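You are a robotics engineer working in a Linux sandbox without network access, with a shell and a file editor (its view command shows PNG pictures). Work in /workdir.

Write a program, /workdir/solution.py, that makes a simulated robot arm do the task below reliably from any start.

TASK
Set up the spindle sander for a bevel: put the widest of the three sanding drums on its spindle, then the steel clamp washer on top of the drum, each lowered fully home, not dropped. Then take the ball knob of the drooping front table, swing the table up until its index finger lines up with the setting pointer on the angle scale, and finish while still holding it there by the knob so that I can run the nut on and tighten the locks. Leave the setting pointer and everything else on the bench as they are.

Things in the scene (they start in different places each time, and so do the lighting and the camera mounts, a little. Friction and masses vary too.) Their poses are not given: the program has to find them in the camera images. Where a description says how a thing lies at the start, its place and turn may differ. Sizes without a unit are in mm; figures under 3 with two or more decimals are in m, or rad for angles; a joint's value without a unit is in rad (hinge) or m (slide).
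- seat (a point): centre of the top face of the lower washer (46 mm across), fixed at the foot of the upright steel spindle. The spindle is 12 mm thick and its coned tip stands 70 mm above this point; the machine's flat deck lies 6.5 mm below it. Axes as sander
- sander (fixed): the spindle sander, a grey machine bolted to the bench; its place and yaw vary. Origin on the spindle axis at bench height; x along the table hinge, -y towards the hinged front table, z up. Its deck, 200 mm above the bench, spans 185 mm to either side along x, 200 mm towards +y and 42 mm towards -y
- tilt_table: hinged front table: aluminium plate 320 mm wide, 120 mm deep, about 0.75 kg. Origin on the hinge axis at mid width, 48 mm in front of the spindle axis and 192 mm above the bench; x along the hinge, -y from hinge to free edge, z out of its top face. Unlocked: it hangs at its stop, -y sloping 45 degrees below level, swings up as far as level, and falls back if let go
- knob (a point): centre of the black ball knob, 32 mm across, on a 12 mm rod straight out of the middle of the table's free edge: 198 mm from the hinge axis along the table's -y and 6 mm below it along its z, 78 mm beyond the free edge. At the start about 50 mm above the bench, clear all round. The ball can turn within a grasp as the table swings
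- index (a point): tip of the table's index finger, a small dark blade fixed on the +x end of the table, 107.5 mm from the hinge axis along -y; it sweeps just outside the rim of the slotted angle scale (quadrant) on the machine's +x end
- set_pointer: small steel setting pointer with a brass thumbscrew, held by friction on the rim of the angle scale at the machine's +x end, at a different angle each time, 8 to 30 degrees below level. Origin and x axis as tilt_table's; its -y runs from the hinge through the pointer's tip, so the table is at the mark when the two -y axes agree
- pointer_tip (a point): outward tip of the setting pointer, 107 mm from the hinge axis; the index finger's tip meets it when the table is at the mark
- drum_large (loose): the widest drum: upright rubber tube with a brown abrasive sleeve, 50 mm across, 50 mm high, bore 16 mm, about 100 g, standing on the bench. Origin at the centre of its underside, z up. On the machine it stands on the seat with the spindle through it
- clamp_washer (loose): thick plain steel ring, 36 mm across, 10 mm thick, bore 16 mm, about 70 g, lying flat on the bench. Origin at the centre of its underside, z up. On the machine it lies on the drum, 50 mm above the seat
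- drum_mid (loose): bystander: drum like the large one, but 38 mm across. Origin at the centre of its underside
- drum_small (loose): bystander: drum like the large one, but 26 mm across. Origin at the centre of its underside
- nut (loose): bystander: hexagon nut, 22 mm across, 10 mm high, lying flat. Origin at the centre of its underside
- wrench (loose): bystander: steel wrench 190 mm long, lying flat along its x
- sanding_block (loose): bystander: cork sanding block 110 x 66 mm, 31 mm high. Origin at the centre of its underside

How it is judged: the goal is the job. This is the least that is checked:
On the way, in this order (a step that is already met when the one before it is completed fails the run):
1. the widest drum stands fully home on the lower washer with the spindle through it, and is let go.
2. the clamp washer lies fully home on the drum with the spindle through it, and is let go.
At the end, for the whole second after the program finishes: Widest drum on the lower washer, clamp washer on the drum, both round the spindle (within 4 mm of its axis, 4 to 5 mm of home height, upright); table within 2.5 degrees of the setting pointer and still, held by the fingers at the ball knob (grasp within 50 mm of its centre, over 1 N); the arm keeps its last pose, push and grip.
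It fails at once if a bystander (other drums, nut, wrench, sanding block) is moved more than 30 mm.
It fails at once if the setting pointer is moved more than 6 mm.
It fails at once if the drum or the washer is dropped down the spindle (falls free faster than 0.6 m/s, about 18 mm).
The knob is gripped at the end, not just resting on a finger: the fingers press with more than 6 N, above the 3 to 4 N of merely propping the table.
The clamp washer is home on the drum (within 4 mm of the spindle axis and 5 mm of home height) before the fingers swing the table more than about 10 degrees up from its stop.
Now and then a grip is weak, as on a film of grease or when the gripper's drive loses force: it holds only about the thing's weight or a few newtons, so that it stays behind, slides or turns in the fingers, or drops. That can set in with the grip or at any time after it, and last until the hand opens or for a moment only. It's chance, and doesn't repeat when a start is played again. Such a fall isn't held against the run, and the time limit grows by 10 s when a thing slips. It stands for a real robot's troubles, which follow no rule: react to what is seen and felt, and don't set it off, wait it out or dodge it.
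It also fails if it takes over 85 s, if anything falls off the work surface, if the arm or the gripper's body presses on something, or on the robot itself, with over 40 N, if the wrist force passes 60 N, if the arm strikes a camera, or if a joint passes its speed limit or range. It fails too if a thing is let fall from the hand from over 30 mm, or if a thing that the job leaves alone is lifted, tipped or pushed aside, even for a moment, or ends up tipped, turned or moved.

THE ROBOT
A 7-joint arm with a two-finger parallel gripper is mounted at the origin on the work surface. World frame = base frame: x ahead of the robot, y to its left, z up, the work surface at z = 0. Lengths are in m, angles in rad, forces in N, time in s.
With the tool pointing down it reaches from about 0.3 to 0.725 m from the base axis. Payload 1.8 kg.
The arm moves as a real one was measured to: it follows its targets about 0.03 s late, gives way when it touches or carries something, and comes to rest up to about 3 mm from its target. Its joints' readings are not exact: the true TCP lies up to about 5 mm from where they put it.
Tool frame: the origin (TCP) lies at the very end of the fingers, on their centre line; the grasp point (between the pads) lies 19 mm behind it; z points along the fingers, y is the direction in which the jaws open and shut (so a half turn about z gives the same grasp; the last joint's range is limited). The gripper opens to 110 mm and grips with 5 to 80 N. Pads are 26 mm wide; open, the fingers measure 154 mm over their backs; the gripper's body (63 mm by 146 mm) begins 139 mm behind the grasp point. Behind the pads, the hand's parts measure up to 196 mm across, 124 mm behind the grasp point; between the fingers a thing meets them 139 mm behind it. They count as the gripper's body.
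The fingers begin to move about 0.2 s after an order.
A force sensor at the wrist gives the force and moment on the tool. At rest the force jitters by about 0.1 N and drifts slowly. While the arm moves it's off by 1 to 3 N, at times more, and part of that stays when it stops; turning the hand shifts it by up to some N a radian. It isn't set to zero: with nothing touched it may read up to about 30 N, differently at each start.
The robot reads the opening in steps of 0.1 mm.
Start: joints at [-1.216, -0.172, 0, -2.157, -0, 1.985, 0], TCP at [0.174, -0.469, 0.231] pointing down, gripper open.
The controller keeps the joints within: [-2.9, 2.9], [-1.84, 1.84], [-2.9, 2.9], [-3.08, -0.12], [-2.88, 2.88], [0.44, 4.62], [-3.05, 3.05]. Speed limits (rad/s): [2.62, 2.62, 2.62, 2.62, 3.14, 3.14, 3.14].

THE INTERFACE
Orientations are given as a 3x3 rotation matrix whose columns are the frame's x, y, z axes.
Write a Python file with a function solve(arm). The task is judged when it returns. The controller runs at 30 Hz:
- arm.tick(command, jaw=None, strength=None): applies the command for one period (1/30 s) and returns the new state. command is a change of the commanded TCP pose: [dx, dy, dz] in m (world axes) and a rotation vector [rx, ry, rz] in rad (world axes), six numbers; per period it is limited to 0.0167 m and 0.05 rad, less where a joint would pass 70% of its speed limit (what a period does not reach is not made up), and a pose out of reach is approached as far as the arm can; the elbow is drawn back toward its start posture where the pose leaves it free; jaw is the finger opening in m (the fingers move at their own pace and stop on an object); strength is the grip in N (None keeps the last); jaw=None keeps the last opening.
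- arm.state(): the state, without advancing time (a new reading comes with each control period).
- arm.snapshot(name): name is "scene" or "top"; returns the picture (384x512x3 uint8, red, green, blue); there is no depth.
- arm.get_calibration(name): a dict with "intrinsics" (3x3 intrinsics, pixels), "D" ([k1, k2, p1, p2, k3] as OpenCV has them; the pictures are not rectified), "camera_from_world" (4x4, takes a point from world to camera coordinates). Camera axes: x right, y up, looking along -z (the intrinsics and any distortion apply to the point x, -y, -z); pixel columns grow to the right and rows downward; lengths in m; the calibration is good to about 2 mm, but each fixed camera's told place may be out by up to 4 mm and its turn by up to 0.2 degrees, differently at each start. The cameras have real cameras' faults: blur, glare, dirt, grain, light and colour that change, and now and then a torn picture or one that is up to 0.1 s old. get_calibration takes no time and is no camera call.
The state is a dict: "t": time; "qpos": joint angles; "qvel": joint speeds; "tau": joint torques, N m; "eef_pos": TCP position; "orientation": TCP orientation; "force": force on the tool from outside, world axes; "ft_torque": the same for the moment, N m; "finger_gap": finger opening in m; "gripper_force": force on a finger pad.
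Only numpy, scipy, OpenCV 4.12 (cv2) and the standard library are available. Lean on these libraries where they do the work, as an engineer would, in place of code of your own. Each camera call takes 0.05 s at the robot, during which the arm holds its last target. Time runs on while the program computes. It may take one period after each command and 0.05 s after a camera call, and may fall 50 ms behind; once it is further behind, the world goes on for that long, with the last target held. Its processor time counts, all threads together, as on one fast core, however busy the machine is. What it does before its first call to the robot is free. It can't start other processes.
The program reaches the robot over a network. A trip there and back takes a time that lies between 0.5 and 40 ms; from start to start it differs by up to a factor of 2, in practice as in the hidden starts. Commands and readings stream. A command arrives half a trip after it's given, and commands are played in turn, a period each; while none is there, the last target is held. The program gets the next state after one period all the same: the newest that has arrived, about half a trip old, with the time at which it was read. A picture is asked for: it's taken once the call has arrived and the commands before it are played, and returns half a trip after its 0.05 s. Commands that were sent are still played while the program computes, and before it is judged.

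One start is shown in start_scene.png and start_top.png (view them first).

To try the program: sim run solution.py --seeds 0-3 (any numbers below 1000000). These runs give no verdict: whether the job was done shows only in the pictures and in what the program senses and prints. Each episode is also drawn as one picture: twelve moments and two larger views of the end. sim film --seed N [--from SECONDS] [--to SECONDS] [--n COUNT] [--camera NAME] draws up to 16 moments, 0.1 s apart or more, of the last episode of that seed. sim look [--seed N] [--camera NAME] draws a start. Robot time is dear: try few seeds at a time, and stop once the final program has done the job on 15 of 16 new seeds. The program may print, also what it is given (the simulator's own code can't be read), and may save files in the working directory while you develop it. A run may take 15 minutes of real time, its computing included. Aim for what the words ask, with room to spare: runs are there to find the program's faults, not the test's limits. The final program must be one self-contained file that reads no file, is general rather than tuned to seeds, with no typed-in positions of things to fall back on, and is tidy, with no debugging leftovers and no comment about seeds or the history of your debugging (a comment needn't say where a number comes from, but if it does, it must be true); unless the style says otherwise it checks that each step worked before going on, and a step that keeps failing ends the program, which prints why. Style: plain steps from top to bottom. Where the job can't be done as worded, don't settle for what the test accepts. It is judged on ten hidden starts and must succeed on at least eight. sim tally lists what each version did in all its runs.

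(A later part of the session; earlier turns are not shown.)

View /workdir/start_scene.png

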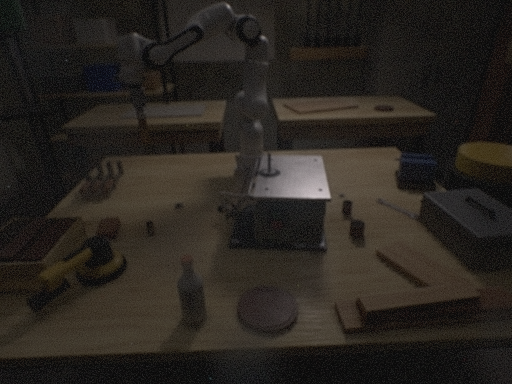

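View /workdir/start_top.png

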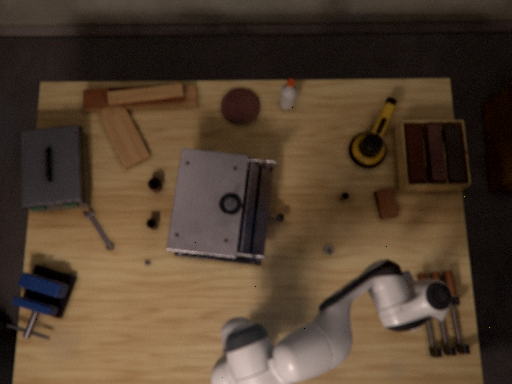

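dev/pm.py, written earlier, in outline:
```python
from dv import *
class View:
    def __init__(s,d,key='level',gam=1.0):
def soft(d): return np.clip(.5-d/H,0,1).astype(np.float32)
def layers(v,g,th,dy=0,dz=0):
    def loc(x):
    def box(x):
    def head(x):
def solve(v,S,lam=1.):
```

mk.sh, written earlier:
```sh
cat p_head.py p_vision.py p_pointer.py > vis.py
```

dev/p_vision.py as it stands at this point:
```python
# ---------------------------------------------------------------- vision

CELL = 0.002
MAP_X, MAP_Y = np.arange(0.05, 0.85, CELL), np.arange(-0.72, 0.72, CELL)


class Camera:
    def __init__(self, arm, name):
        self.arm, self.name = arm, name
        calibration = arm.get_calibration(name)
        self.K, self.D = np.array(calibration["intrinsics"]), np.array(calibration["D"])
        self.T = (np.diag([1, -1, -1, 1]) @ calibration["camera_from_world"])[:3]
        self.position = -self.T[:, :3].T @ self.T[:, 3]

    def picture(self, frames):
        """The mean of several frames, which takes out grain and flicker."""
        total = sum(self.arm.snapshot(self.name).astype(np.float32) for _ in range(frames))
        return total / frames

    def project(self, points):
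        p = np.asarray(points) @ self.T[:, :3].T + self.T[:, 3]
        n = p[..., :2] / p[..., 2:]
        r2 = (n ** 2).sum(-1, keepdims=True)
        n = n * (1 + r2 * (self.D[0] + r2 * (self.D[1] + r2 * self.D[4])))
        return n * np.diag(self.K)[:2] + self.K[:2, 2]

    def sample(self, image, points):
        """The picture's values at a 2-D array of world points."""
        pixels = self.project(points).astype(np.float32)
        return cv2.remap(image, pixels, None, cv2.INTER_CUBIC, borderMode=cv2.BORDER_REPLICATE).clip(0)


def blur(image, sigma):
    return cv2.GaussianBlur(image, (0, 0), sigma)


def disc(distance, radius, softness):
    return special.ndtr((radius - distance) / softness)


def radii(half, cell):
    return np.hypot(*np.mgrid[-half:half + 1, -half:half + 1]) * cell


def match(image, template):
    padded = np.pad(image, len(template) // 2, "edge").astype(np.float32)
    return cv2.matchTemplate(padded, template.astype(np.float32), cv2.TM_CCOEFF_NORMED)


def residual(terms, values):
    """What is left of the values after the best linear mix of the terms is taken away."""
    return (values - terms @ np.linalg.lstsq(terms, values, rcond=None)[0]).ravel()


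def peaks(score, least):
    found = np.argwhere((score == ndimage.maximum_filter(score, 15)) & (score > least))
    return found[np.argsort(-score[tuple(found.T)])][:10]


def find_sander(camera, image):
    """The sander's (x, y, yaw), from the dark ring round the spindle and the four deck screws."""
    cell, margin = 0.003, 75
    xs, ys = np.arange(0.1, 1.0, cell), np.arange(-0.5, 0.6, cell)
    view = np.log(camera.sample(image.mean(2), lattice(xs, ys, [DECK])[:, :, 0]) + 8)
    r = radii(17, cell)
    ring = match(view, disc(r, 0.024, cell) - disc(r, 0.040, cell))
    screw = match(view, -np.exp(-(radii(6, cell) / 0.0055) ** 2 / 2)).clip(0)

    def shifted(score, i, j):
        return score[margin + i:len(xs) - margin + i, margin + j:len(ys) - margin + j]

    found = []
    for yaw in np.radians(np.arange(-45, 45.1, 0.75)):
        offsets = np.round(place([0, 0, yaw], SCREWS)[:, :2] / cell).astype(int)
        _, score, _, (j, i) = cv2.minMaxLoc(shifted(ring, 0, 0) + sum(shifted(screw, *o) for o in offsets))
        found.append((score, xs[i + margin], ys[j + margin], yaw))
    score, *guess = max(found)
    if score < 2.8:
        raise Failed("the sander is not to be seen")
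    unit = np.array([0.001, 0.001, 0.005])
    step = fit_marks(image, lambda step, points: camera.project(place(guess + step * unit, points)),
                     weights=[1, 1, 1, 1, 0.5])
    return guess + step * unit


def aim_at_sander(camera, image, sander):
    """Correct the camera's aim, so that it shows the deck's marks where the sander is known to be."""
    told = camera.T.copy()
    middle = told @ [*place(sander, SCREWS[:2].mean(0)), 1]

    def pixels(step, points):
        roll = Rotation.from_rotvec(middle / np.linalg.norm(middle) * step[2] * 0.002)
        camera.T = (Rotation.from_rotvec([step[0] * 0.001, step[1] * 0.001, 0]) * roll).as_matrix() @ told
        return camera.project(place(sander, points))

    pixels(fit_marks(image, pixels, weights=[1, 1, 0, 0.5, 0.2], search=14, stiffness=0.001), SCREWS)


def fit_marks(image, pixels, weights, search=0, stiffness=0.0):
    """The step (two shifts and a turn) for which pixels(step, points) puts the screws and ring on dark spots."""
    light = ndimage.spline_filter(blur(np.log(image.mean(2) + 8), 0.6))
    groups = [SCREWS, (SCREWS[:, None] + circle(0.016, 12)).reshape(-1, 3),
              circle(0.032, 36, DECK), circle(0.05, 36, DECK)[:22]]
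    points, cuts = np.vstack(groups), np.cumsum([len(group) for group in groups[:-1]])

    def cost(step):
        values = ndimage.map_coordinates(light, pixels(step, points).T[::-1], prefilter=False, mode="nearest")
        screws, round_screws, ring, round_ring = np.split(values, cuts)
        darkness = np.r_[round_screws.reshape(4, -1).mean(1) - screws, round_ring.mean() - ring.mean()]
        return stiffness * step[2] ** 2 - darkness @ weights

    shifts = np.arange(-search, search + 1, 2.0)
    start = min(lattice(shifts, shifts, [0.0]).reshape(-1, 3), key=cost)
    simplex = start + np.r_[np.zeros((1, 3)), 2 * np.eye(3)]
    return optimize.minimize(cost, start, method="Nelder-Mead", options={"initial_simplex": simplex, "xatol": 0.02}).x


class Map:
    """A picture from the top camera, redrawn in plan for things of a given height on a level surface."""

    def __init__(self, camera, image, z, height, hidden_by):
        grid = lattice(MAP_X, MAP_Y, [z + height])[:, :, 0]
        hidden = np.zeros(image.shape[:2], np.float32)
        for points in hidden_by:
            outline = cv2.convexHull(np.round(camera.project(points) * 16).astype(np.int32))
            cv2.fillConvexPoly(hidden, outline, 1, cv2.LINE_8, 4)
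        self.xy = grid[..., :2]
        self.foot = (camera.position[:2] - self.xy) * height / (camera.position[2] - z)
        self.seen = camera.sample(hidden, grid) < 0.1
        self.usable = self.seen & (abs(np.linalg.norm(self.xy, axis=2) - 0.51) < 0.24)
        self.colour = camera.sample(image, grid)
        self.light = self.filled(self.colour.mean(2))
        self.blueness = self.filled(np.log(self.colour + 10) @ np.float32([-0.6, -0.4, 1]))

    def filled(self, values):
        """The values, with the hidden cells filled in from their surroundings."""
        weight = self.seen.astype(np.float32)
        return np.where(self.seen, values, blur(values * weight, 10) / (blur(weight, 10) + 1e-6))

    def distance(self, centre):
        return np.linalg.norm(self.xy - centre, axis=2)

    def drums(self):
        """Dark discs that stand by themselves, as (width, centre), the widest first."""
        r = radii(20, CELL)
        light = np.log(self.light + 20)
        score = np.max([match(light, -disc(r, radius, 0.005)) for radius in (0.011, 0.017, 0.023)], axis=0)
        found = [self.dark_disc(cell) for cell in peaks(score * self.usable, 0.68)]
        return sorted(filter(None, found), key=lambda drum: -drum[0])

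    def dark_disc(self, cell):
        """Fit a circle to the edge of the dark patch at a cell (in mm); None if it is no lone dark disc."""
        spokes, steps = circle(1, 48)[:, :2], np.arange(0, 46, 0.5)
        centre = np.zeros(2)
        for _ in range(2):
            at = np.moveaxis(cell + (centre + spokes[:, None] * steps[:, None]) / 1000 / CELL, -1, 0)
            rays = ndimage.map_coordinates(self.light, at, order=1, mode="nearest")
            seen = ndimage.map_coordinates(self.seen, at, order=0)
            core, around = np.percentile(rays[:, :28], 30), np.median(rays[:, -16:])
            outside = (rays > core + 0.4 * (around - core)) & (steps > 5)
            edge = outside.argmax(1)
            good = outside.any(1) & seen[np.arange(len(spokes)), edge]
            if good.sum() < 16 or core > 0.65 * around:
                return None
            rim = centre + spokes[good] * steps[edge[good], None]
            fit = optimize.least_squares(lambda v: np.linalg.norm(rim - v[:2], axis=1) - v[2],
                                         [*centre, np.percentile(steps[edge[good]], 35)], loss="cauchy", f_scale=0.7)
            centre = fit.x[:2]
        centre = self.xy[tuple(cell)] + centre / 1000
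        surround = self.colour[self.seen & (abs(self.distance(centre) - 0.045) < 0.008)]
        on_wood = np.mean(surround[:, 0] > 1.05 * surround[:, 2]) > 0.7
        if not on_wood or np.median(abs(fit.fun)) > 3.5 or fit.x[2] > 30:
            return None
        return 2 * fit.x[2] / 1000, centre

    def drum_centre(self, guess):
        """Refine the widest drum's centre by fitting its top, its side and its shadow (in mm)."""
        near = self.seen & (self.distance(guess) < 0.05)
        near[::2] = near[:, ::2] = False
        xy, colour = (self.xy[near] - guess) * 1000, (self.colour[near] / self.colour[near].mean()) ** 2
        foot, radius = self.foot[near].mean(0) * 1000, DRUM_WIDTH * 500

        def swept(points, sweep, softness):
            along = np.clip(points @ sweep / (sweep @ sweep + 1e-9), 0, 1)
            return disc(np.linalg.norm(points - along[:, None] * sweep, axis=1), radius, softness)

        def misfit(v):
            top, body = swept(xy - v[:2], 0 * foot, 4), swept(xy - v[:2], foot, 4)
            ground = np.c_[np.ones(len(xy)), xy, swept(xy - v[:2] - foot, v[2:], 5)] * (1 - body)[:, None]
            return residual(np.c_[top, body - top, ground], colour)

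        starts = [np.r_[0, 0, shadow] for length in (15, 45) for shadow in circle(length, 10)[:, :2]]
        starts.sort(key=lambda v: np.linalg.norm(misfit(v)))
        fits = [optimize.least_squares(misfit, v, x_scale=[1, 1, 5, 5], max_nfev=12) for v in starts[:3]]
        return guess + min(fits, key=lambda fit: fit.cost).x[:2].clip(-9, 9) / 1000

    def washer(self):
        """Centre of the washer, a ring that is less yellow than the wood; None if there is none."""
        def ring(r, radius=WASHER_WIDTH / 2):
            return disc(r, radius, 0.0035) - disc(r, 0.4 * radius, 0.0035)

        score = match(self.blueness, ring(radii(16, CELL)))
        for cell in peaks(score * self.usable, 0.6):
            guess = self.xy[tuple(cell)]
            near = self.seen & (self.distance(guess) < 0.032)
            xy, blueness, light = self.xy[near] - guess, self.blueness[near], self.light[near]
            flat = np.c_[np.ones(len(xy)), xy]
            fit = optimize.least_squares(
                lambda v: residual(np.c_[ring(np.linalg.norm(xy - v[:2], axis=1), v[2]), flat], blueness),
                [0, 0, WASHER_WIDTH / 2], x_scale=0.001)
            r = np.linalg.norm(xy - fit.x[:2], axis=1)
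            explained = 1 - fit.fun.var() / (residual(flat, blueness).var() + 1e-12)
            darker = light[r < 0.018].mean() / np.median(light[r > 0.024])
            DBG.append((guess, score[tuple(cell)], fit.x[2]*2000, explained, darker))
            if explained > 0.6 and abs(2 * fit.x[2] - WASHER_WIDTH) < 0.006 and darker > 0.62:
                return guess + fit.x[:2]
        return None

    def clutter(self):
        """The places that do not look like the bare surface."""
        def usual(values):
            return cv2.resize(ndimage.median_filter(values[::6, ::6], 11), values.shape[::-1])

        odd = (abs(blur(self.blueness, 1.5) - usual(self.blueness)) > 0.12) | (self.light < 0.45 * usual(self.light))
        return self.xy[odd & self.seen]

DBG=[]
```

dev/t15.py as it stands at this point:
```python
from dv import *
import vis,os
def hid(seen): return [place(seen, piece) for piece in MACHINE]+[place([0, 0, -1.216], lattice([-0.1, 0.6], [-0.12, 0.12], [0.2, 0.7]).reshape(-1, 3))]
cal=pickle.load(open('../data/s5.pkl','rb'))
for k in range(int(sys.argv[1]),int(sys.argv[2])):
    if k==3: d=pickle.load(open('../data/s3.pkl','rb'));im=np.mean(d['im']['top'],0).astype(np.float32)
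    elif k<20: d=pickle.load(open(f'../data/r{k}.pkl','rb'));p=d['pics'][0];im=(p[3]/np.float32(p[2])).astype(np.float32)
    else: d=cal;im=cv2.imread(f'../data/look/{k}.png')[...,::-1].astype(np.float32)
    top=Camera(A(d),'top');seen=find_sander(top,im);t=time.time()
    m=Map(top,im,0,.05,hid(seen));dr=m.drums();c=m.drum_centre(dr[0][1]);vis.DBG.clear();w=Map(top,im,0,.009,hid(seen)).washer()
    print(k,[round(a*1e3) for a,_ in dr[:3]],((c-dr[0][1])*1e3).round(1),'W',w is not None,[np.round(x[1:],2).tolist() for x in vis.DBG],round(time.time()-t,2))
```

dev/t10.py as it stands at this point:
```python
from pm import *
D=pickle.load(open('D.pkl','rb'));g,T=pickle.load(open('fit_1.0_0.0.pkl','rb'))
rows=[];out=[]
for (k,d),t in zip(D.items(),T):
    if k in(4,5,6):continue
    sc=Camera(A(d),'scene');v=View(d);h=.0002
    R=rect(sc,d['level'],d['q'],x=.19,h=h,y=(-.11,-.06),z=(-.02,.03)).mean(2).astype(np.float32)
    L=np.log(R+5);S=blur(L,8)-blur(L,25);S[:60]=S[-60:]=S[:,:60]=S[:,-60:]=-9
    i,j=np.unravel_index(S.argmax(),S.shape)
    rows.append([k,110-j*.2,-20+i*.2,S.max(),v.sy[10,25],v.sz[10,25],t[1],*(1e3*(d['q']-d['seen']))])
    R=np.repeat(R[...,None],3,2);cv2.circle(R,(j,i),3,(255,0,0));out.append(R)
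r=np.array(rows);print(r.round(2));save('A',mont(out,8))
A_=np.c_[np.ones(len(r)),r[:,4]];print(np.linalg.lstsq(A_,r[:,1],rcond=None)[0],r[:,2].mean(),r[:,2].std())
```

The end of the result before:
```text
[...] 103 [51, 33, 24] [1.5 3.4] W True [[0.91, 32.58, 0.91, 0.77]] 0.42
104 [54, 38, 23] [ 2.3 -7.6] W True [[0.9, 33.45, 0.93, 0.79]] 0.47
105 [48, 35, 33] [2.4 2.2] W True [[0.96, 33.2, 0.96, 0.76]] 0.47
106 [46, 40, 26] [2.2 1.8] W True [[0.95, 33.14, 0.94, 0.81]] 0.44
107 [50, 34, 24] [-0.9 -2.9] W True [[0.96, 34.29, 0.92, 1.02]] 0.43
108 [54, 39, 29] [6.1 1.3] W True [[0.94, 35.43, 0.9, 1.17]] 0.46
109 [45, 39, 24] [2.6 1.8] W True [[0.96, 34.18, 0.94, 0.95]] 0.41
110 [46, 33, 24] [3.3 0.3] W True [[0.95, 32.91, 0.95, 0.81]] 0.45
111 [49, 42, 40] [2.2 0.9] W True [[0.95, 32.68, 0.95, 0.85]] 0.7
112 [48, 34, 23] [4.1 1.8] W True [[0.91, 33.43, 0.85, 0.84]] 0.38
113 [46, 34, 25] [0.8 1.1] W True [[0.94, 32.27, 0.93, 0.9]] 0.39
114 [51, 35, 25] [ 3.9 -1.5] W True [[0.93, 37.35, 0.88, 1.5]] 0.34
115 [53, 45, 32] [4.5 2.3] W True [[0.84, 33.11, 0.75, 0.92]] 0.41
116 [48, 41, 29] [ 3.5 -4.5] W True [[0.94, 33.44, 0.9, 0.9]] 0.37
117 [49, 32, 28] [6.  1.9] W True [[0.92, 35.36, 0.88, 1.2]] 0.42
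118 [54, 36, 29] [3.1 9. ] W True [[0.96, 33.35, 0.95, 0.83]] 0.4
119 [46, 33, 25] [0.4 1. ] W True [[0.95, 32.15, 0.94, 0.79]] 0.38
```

```bash
cd /workdir/dev; python3 - <<'E'
s=open('p_vision.py').read()
a=s.index("    def drum_centre");b=s.index("    def clutter")
s=s[:a]+'''    def fit_drum(self, width, guess):
        """Refine a drum's (width, centre) by fitting its top, its side and its shadow (in mm)."""
        near = self.seen & (self.distance(guess) < 0.05)
        near[::2] = near[:, ::2] = False
        xy, colour = (self.xy[near] - guess) * 1000, (self.colour[near] / self.colour[near].mean()) ** 2
        foot = self.foot[near].mean(0) * 1000

        def misfit(v):
            centre, radius, shadow = v[:2], v[2], v[3:]
            top = disc(np.linalg.norm(xy - centre, axis=1), radius, 4)
            body = disc(from_segment(xy - centre, foot), radius, 4)
            shade = disc(from_segment(xy - centre - foot, shadow), radius, 5)
            ground = np.c_[np.ones(len(xy)), xy, shade] * (1 - body)[:, None]
            return residual(np.c_[top, body - top, ground], colour)

        starts = [np.r_[0, 0, width * 500, shadow] for length in (15, 45) for shadow in circle(length, 10)[:, :2]]
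        starts.sort(key=lambda v: np.linalg.norm(misfit(v)))
        fits = [optimize.least_squares(misfit, v, x_scale=[1, 1, 1, 5, 5], max_nfev=10) for v in starts[:3]]
        best = min(fits, key=lambda fit: fit.cost).x
        return best[2] / 500, guess + best[:2].clip(-9, 9) / 1000

    def washer(self):
        """Centre of the washer, a ring less yellow than the wood and lighter than a drum; None if there is none."""
        def ring(r, radius=WASHER_WIDTH / 2):
            return disc(r, radius, 0.0035) - disc(r, 0.4 * radius, 0.0035)

        score = match(self.blueness, ring(radii(16, CELL)))
        found = []
        for cell in peaks(score * self.usable, 0.6):
            guess = self.xy[tuple(cell)]
            near = self.seen & (self.distance(guess) < 0.032)
            xy, blueness, light = self.xy[near] - guess, self.blueness[near], self.light[near]
            flat = np.c_[np.ones(len(xy)), xy]
            fit = optimize.least_squares(
                lambda v: residual(np.c_[ring(np.linalg.norm(xy - v[:2], axis=1), v[2]), flat], blueness),
                [0, 0, WASHER_WIDTH / 2], x_scale=0.001, max_nfev=10)
            r = np.linalg.norm(xy - fit.x[:2], axis=1)
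            explained = 1 - fit.fun.var() / (residual(flat, blueness).var() + 1e-12)
            lightness = light[r < 0.018].mean() / np.median(light[r > 0.024])
            if explained > 0.68 and 0.027 < 2 * fit.x[2] < 0.041 and lightness > 0.5:
                found.append((score[tuple(cell)] + explained + 2 * min(lightness, 0.75), guess + fit.x[:2]))
        DBG[:]=[round(float(f[0]),2) for f in found]
        return max(found, key=lambda f: f[0])[1] if found else None

'''+s[b:]
s=s.replace('''def radii(''','''def from_segment(points, end):
    """Distances of 2-D points from the line segment between the origin and `end`."""
    along = np.clip((points * end).sum(-1) / ((end * end).sum(-1) + 1e-12), 0, 1)
    return np.linalg.norm(points - along[..., None] * end, axis=-1)


def radii(''')
open('p_vision.py','w').write(s)
s=open('t15.py').read()
s=s.replace("c=m.drum_centre(dr[0][1])","c=[m.fit_drum(*x) for x in dr[:3] if x[0]>.03]").replace("((c-dr[0][1])*1e3).round(1)","[round(x[0]*1e3,1) for x in c]").replace("[np.round(x[1:],2).tolist() for x in vis.DBG]","vis.DBG")
s=s.replace("[round(x[0]*1e3,1) for x in c]","[round(float(x[0])*1e3,1) for x in c]")
open('t15.py','w').write(s)
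E
sh mk.sh; (python3 t15.py 0 30 > /tmp/o1 & python3 t15.py 30 60 >/tmp/o2 & python3 t15.py 60 90 >/tmp/o3 & python3 t15.py 90 120 >/tmp/o4; wait); cat /tmp/o[1-4] | awk '{$NF="";printf "%-70s%s",$0,(NR%2?"":"\n")}'
cat > t16.py <<'E'
from pm import *
D=pickle.load(open('D.pkl','rb'));g,T=pickle.load(open('fit_1.0_0.0.pkl','rb'))
np.set_printoptions(precision=2)
print('rim, slot, bodyside, tip, bodyface, headside, headface: lum | R-B')
for (k,d),t in zip(D.items(),T):
    v=View(d);S=layers(v,g,*t[:2]);kk,r=solve(v,S);c=kk[[7,10,12,13,14,15,16]];print(k,c.mean(1),c[:,0]-c[:,2],'%.3f'%r.std())
E
python3 t16.py
```

```text
0 [47, 35, 33] [48.2, 38.6, 27.1] W True [3.42]                       1 [51, 39, 21] [47.9, 36.9] W True [3.41]                             
2 [48, 35, 31] [50.7, 36.9, 48.2] W True [3.39]                       3 [44, 34, 25] [50.0, 35.5] W True [3.38]                             
4 [54, 36, 33] [48.7, 43.4, 27.4] W True [3.41, 2.93]                 5 [54, 35, 32] [47.8, 36.7, 42.8] W True [3.37]                       
6 [49, 36, 24] [49.0, 36.9] W True [3.37]                             7 [49, 38, 34] [49.2, 38.0, 30.0] W True [3.31]                       
8 [49, 38, 26] [52.5, 44.1] W True [3.41]                             9 [45, 34, 22] [47.3, 36.3] W True [3.35]                             
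10 [49, 35, 22] [48.0, 39.2] W True [3.41]                            11 [50, 35, 24] [46.6, 39.5] W True [3.31, 2.99]                      
12 [48, 32, 32] [53.9, 38.0, 34.8] W True [3.39]                      13 [48, 40, 34] [51.6, 47.0, 36.7] W True [3.38]                      
14 [43, 33, 28] [47.3, 42.6] W True [3.41]                            15 [45, 34, 32] [51.2, 40.4, 32.4] W True [3.31]                      
16 [47, 32, 32] [48.2, 37.3, 24.9] W True [3.36, 2.84]                17 [48, 36, 35] [49.1, 37.6, 37.5] W True [3.35, 3.0]                 
18 [48, 32, 23] [45.8, 35.0] W True [3.28]                            19 [46, 34, 24] [49.4, 42.8] W True [3.38]                            
20 [45, 35, 24] [51.4, 38.0] W True [3.33]                            21 [50, 42, 23] [49.2, 37.4] W True [3.41]                            
22 [48, 35, 34] [49.7, 39.1, 37.4] W True [3.37, 2.67]                23 [45, 36, 34] [48.1, 27.8, 36.6] W True [3.15]                      
24 [46, 35, 26] [47.7, 37.6] W True [3.37]                            25 [44, 36, 28] [47.7, 37.2] W True [3.28]                            
26 [49, 36, 23] [47.7, 39.5] W True [3.34]                            27 [46, 36, 30] [52.6, 39.0, 29.4] W True [3.38]                      
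28 [45, 41, 24] [48.3, 39.2] W True [3.35]                            29 [46, 39, 24] [47.4, 38.9] W True [3.38]                            
30 [44, 35, 25] [48.9, 36.3] W True [3.32]                            31 [45, 33, 22] [49.1, 39.3] W True [3.16]                            
32 [47, 35] [50.6, 37.5] W True [3.38]                                33 [51, 39, 22] [50.1, 38.3] W True [3.41]                            
34 [46, 31, 21] [48.1, 35.3] W True [3.36]                            35 [46, 34, 34] [47.2, 42.2, 36.0] W True [3.4]                       
36 [45, 34, 31] [48.0, 37.7, 27.4] W True [3.39]                      37 [51, 42, 35] [49.5, 45.7, 37.1] W True [3.09]                      
38 [44, 36, 30] [48.1, 43.9] W True [3.37]                            39 [44, 33, 21] [48.4, 42.1] W True [3.35]                            
40 [48, 36, 22] [46.8, 38.7] W True [3.4]                             41 [46, 40, 29] [49.3, 38.1] W True [3.38, 3.02]                      
42 [51, 40, 28] [48.7, 39.8] W True [3.34]                            43 [47, 39, 23] [48.5, 37.6] W True [3.4]                             
44 [46, 34, 28] [48.0, 34.9] W True [3.36]                            45 [45, 43, 34] [50.2, 40.7, 37.8] W True [3.3]                       
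46 [48, 34, 34] [50.0, 40.6, 23.2] W True [3.35]                      47 [52, 35, 31] [48.8, 37.7, 28.3] W True [3.32]                      
48 [44, 36, 23] [47.9, 37.5] W True [3.4]                             49 [48, 34, 22] [49.8, 36.8] W True [3.39]                            
50 [48, 41, 27] [49.9, 51.7] W True [3.33]                            51 [50, 36, 24] [48.7, 36.8] W True [3.3]                             
52 [42, 35, 20] [48.1, 39.0] W True [3.37]                            53 [44, 36, 21] [47.7, 42.7] W True [3.31]                            
54 [49, 34, 25] [48.7, 38.0] W True [3.4]                             55 [49, 33, 26] [47.5, 37.3] W True [3.4]                             
56 [50, 36, 21] [45.9, 33.8] W True [3.39]                            57 [49, 36, 22] [49.7, 38.2] W True [3.39]                            
58 [49, 33, 32] [49.4, 28.6, 38.7] W True [3.36]                      59 [48, 39, 34] [48.1, 38.5, 33.6] W True [3.39]                      
60 [50, 35, 33] [48.8, 35.7, 35.4] W True [3.39]                      61 [47, 40, 28] [48.0, 38.6] W True [3.34]                            
62 [47, 38, 23] [47.9, 38.2] W True [3.35]                            63 [46, 36, 35] [48.7, 37.2, 41.4] W True [3.41]                      
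64 [50, 34, 22] [47.1, 38.7] W True [3.4]                             65 [53, 34, 30] [54.5, 37.4] W True [3.25]                            
66 [51, 36, 26] [53.6, 37.3] W True [3.38]                            67 [53, 36, 26] [48.3, 39.5] W True [3.43]                            
68 [52, 35, 25] [50.2, 39.4] W True [3.36]                            69 [45, 38, 34] [49.2, 46.4, 37.2] W True [3.25]                      
70 [50, 43, 34] [48.5, 47.3, 37.5] W True [3.35]                      71 [45, 37, 35] [48.2, 39.1, 40.0] W True [3.37]                      
72 [56, 38, 25] [48.0, 36.9] W True [2.76, 3.12]                      73 [49, 31, 21] [56.4, 36.2] W True [3.34]                            
74 [52, 34, 23] [49.6, 36.6] W True [3.37]                            75 [45, 38, 27] [48.8, 37.6] W True [3.34]                            
76 [53, 34, 28] [48.7, 40.3] W True [3.24]                            77 [50, 33, 22] [46.1, 37.9] W True [3.41]                            
78 [46, 36, 33] [48.8, 34.9, 40.2] W True [3.41]                      79 [47, 33, 28] [50.1, 38.4] W True [3.39]                            
80 [45, 32, 32] [48.0, 34.8, 37.0] W True [3.36]                      81 [46, 33, 33] [50.1, 34.0, 41.9] W True [3.39]                      
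82 [48, 34, 34] [49.0, 38.1, 36.9] W True [3.41]                      83 [52, 34, 22] [48.7, 36.3] W True [3.4]                             
84 [51, 39, 29] [49.2, 38.8] W True [3.34]                            85 [48, 37, 34] [48.1, 38.3, 27.3] W True [3.32]                      
86 [49, 41, 26] [49.6, 36.6] W True [3.37]                            87 [49, 38, 29] [47.6, 38.1] W True [3.26]                            
88 [51, 45, 29] [50.0, 38.2] W True [3.34]                            89 [48, 34, 30] [49.2, 38.2] W True [3.34]                            
90 [50, 35, 27] [48.0, 37.5] W True [3.37]                            91 [47, 35, 23] [46.8, 37.1] W True [3.37]                            
92 [51, 34, 22] [48.8, 36.7] W True [3.4]                             93 [48, 34, 22] [47.6, 35.6] W True [3.38]                            
94 [52, 40, 23] [48.5, 37.6] W True [3.39]                            95 [46, 37, 21] [50.2, 39.4] W True [3.36]                            
96 [48, 35, 32] [48.2, 36.2, 38.0] W True [3.35]                      97 [49, 40, 24] [49.7, 37.6] W True [3.38]                            
98 [46, 37] [47.1, 41.4] W True [3.37]                                99 [49, 36, 28] [47.4, 39.0] W True [3.4]                             
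100 [46, 39, 29] [48.4, 37.2] W True [3.36]                           101 [48, 34, 30] [50.8, 37.2, 27.4] W True [3.36]                     
102 [41, 36, 23] [47.3, 37.6] W True [3.35]                           103 [51, 33, 24] [48.9, 40.1] W True [3.33]                           
104 [54, 38, 23] [48.7, 39.2] W True [3.32]                           105 [48, 35, 33] [48.0, 37.1, 40.3] W True [3.42]                     
106 [46, 40, 26] [47.7, 42.2] W True [3.39]                           107 [50, 34, 24] [47.6, 35.3] W True [3.38]                           
108 [54, 39, 29] [48.2, 38.3] W True [3.34]                           109 [45, 39, 24] [50.4, 36.3] W True [3.4]                            
110 [46, 33, 24] [48.0, 36.1] W True [3.4]                            111 [49, 42, 40] [53.0, 37.7, 39.6] W True [3.4]                      
112 [48, 34, 23] [48.7, 38.0] W True [3.26]                           113 [46, 34, 25] [47.1, 36.8] W True [3.37]                           
114 [51, 35, 25] [52.0, 36.2] W True [3.31]                           115 [53, 45, 32] [48.4, 37.7, 29.0] W True [3.09]                     
116 [48, 41, 29] [47.8, 35.8] W True [3.34, 2.74]                     117 [49, 32, 28] [60.5, 35.9] W True [3.3]                            
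118 [54, 36, 29] [45.8, 34.9] W True [3.4]                            119 [46, 33, 25] [48.1, 40.5] W True [3.39]                           
rim, slot, bodyside, tip, bodyface, headside, headface: lum | R-B
0 [1.01 0.9  1.01 0.81 0.52 0.55 0.86] [-0.19 -0.12 -0.19 -0.13  0.12  0.01  0.16] 0.043
1 [0.53 0.77 0.61 0.31 0.44 0.86 0.78] [-0.   -0.04 -0.18  0.21  0.03 -0.02  0.13] 0.037
2 [0.94 0.81 0.7  0.78 0.99 0.99 0.88] [ 0.02 -0.01  0.03  0.17  0.07  0.11  0.23] 0.025
4 [0.36 0.57 0.24 0.52 0.73 0.31 0.48] [ 0.07  0.02 -0.05  0.05  0.01  0.05  0.12] 0.031
5 [0.64 0.76 0.12 0.7  0.67 0.49 0.98] [ 0.04 -0.03 -0.09  0.12  0.2   0.12  0.21] 0.036
6 [0.71 0.62 0.51 0.96 0.71 0.45 0.58] [-0.11 -0.11 -0.19 -0.14 -0.14 -0.03  0.01] 0.032
7 [0.88 0.96 0.93 0.74 0.59 1.05 1.31] [-0.07 -0.14 -0.16  0.    0.12 -0.09  0.18] 0.047
8 [0.55 0.72 0.39 0.6  0.41 0.28 0.64] [ 0.07 -0.05 -0.12  0.04  0.08  0.12  0.11] 0.035
9 [0.61 0.78 0.35 0.51 0.84 0.9  0.81] [ 0.03 -0.08  0.06  0.21  0.18  0.02  0.22] 0.038
10 [0.56 0.79 0.1  1.2  0.64 0.29 0.35] [ 0.04 -0.02 -0.03 -0.15 -0.    0.05  0.16] 0.038
11 [0.6  0.47 0.32 1.1  0.59 0.49 0.55] [-0.02  0.05  0.06 -0.2   0.    0.09  0.15] 0.025
12 [0.72 0.81 0.43 0.64 0.83 0.48 1.11] [-0.04 -0.05 -0.03  0.09 -0.04  0.13 -0.05] 0.026
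13 [0.81 0.91 0.8  0.52 0.54 1.12 0.82] [-0.02 -0.1  -0.03  0.19  0.22 -0.04  0.22] 0.024
14 [1.17 1.19 1.09 1.57 0.7  1.58 1.25] [-0.03 -0.24 -0.3  -0.32  0.07 -0.25  0.25] 0.070
15 [1.03 1.01 1.05 1.61 0.63 1.13 0.92] [-0.15 -0.2  -0.33 -0.34  0.12 -0.09  0.2 ] 0.048
16 [0.56 0.63 0.44 0.81 0.61 0.52 0.63] [ 0.03 -0.08 -0.07 -0.05 -0.03  0.04  0.08] 0.025
17 [0.67 0.97 0.32 0.6  0.79 0.75 1.04] [ 0.1  -0.14  0.09  0.16  0.1   0.14  0.13] 0.032
18 [0.72 0.56 0.3  0.78 0.49 0.74 0.57] [-0.05  0.03 -0.09 -0.    0.12 -0.02  0.19] 0.037
19 [0.52 0.61 0.53 0.69 0.34 0.41 0.58] [-0.01 -0.03 -0.01 -0.    0.09  0.08  0.16] 0.018
```

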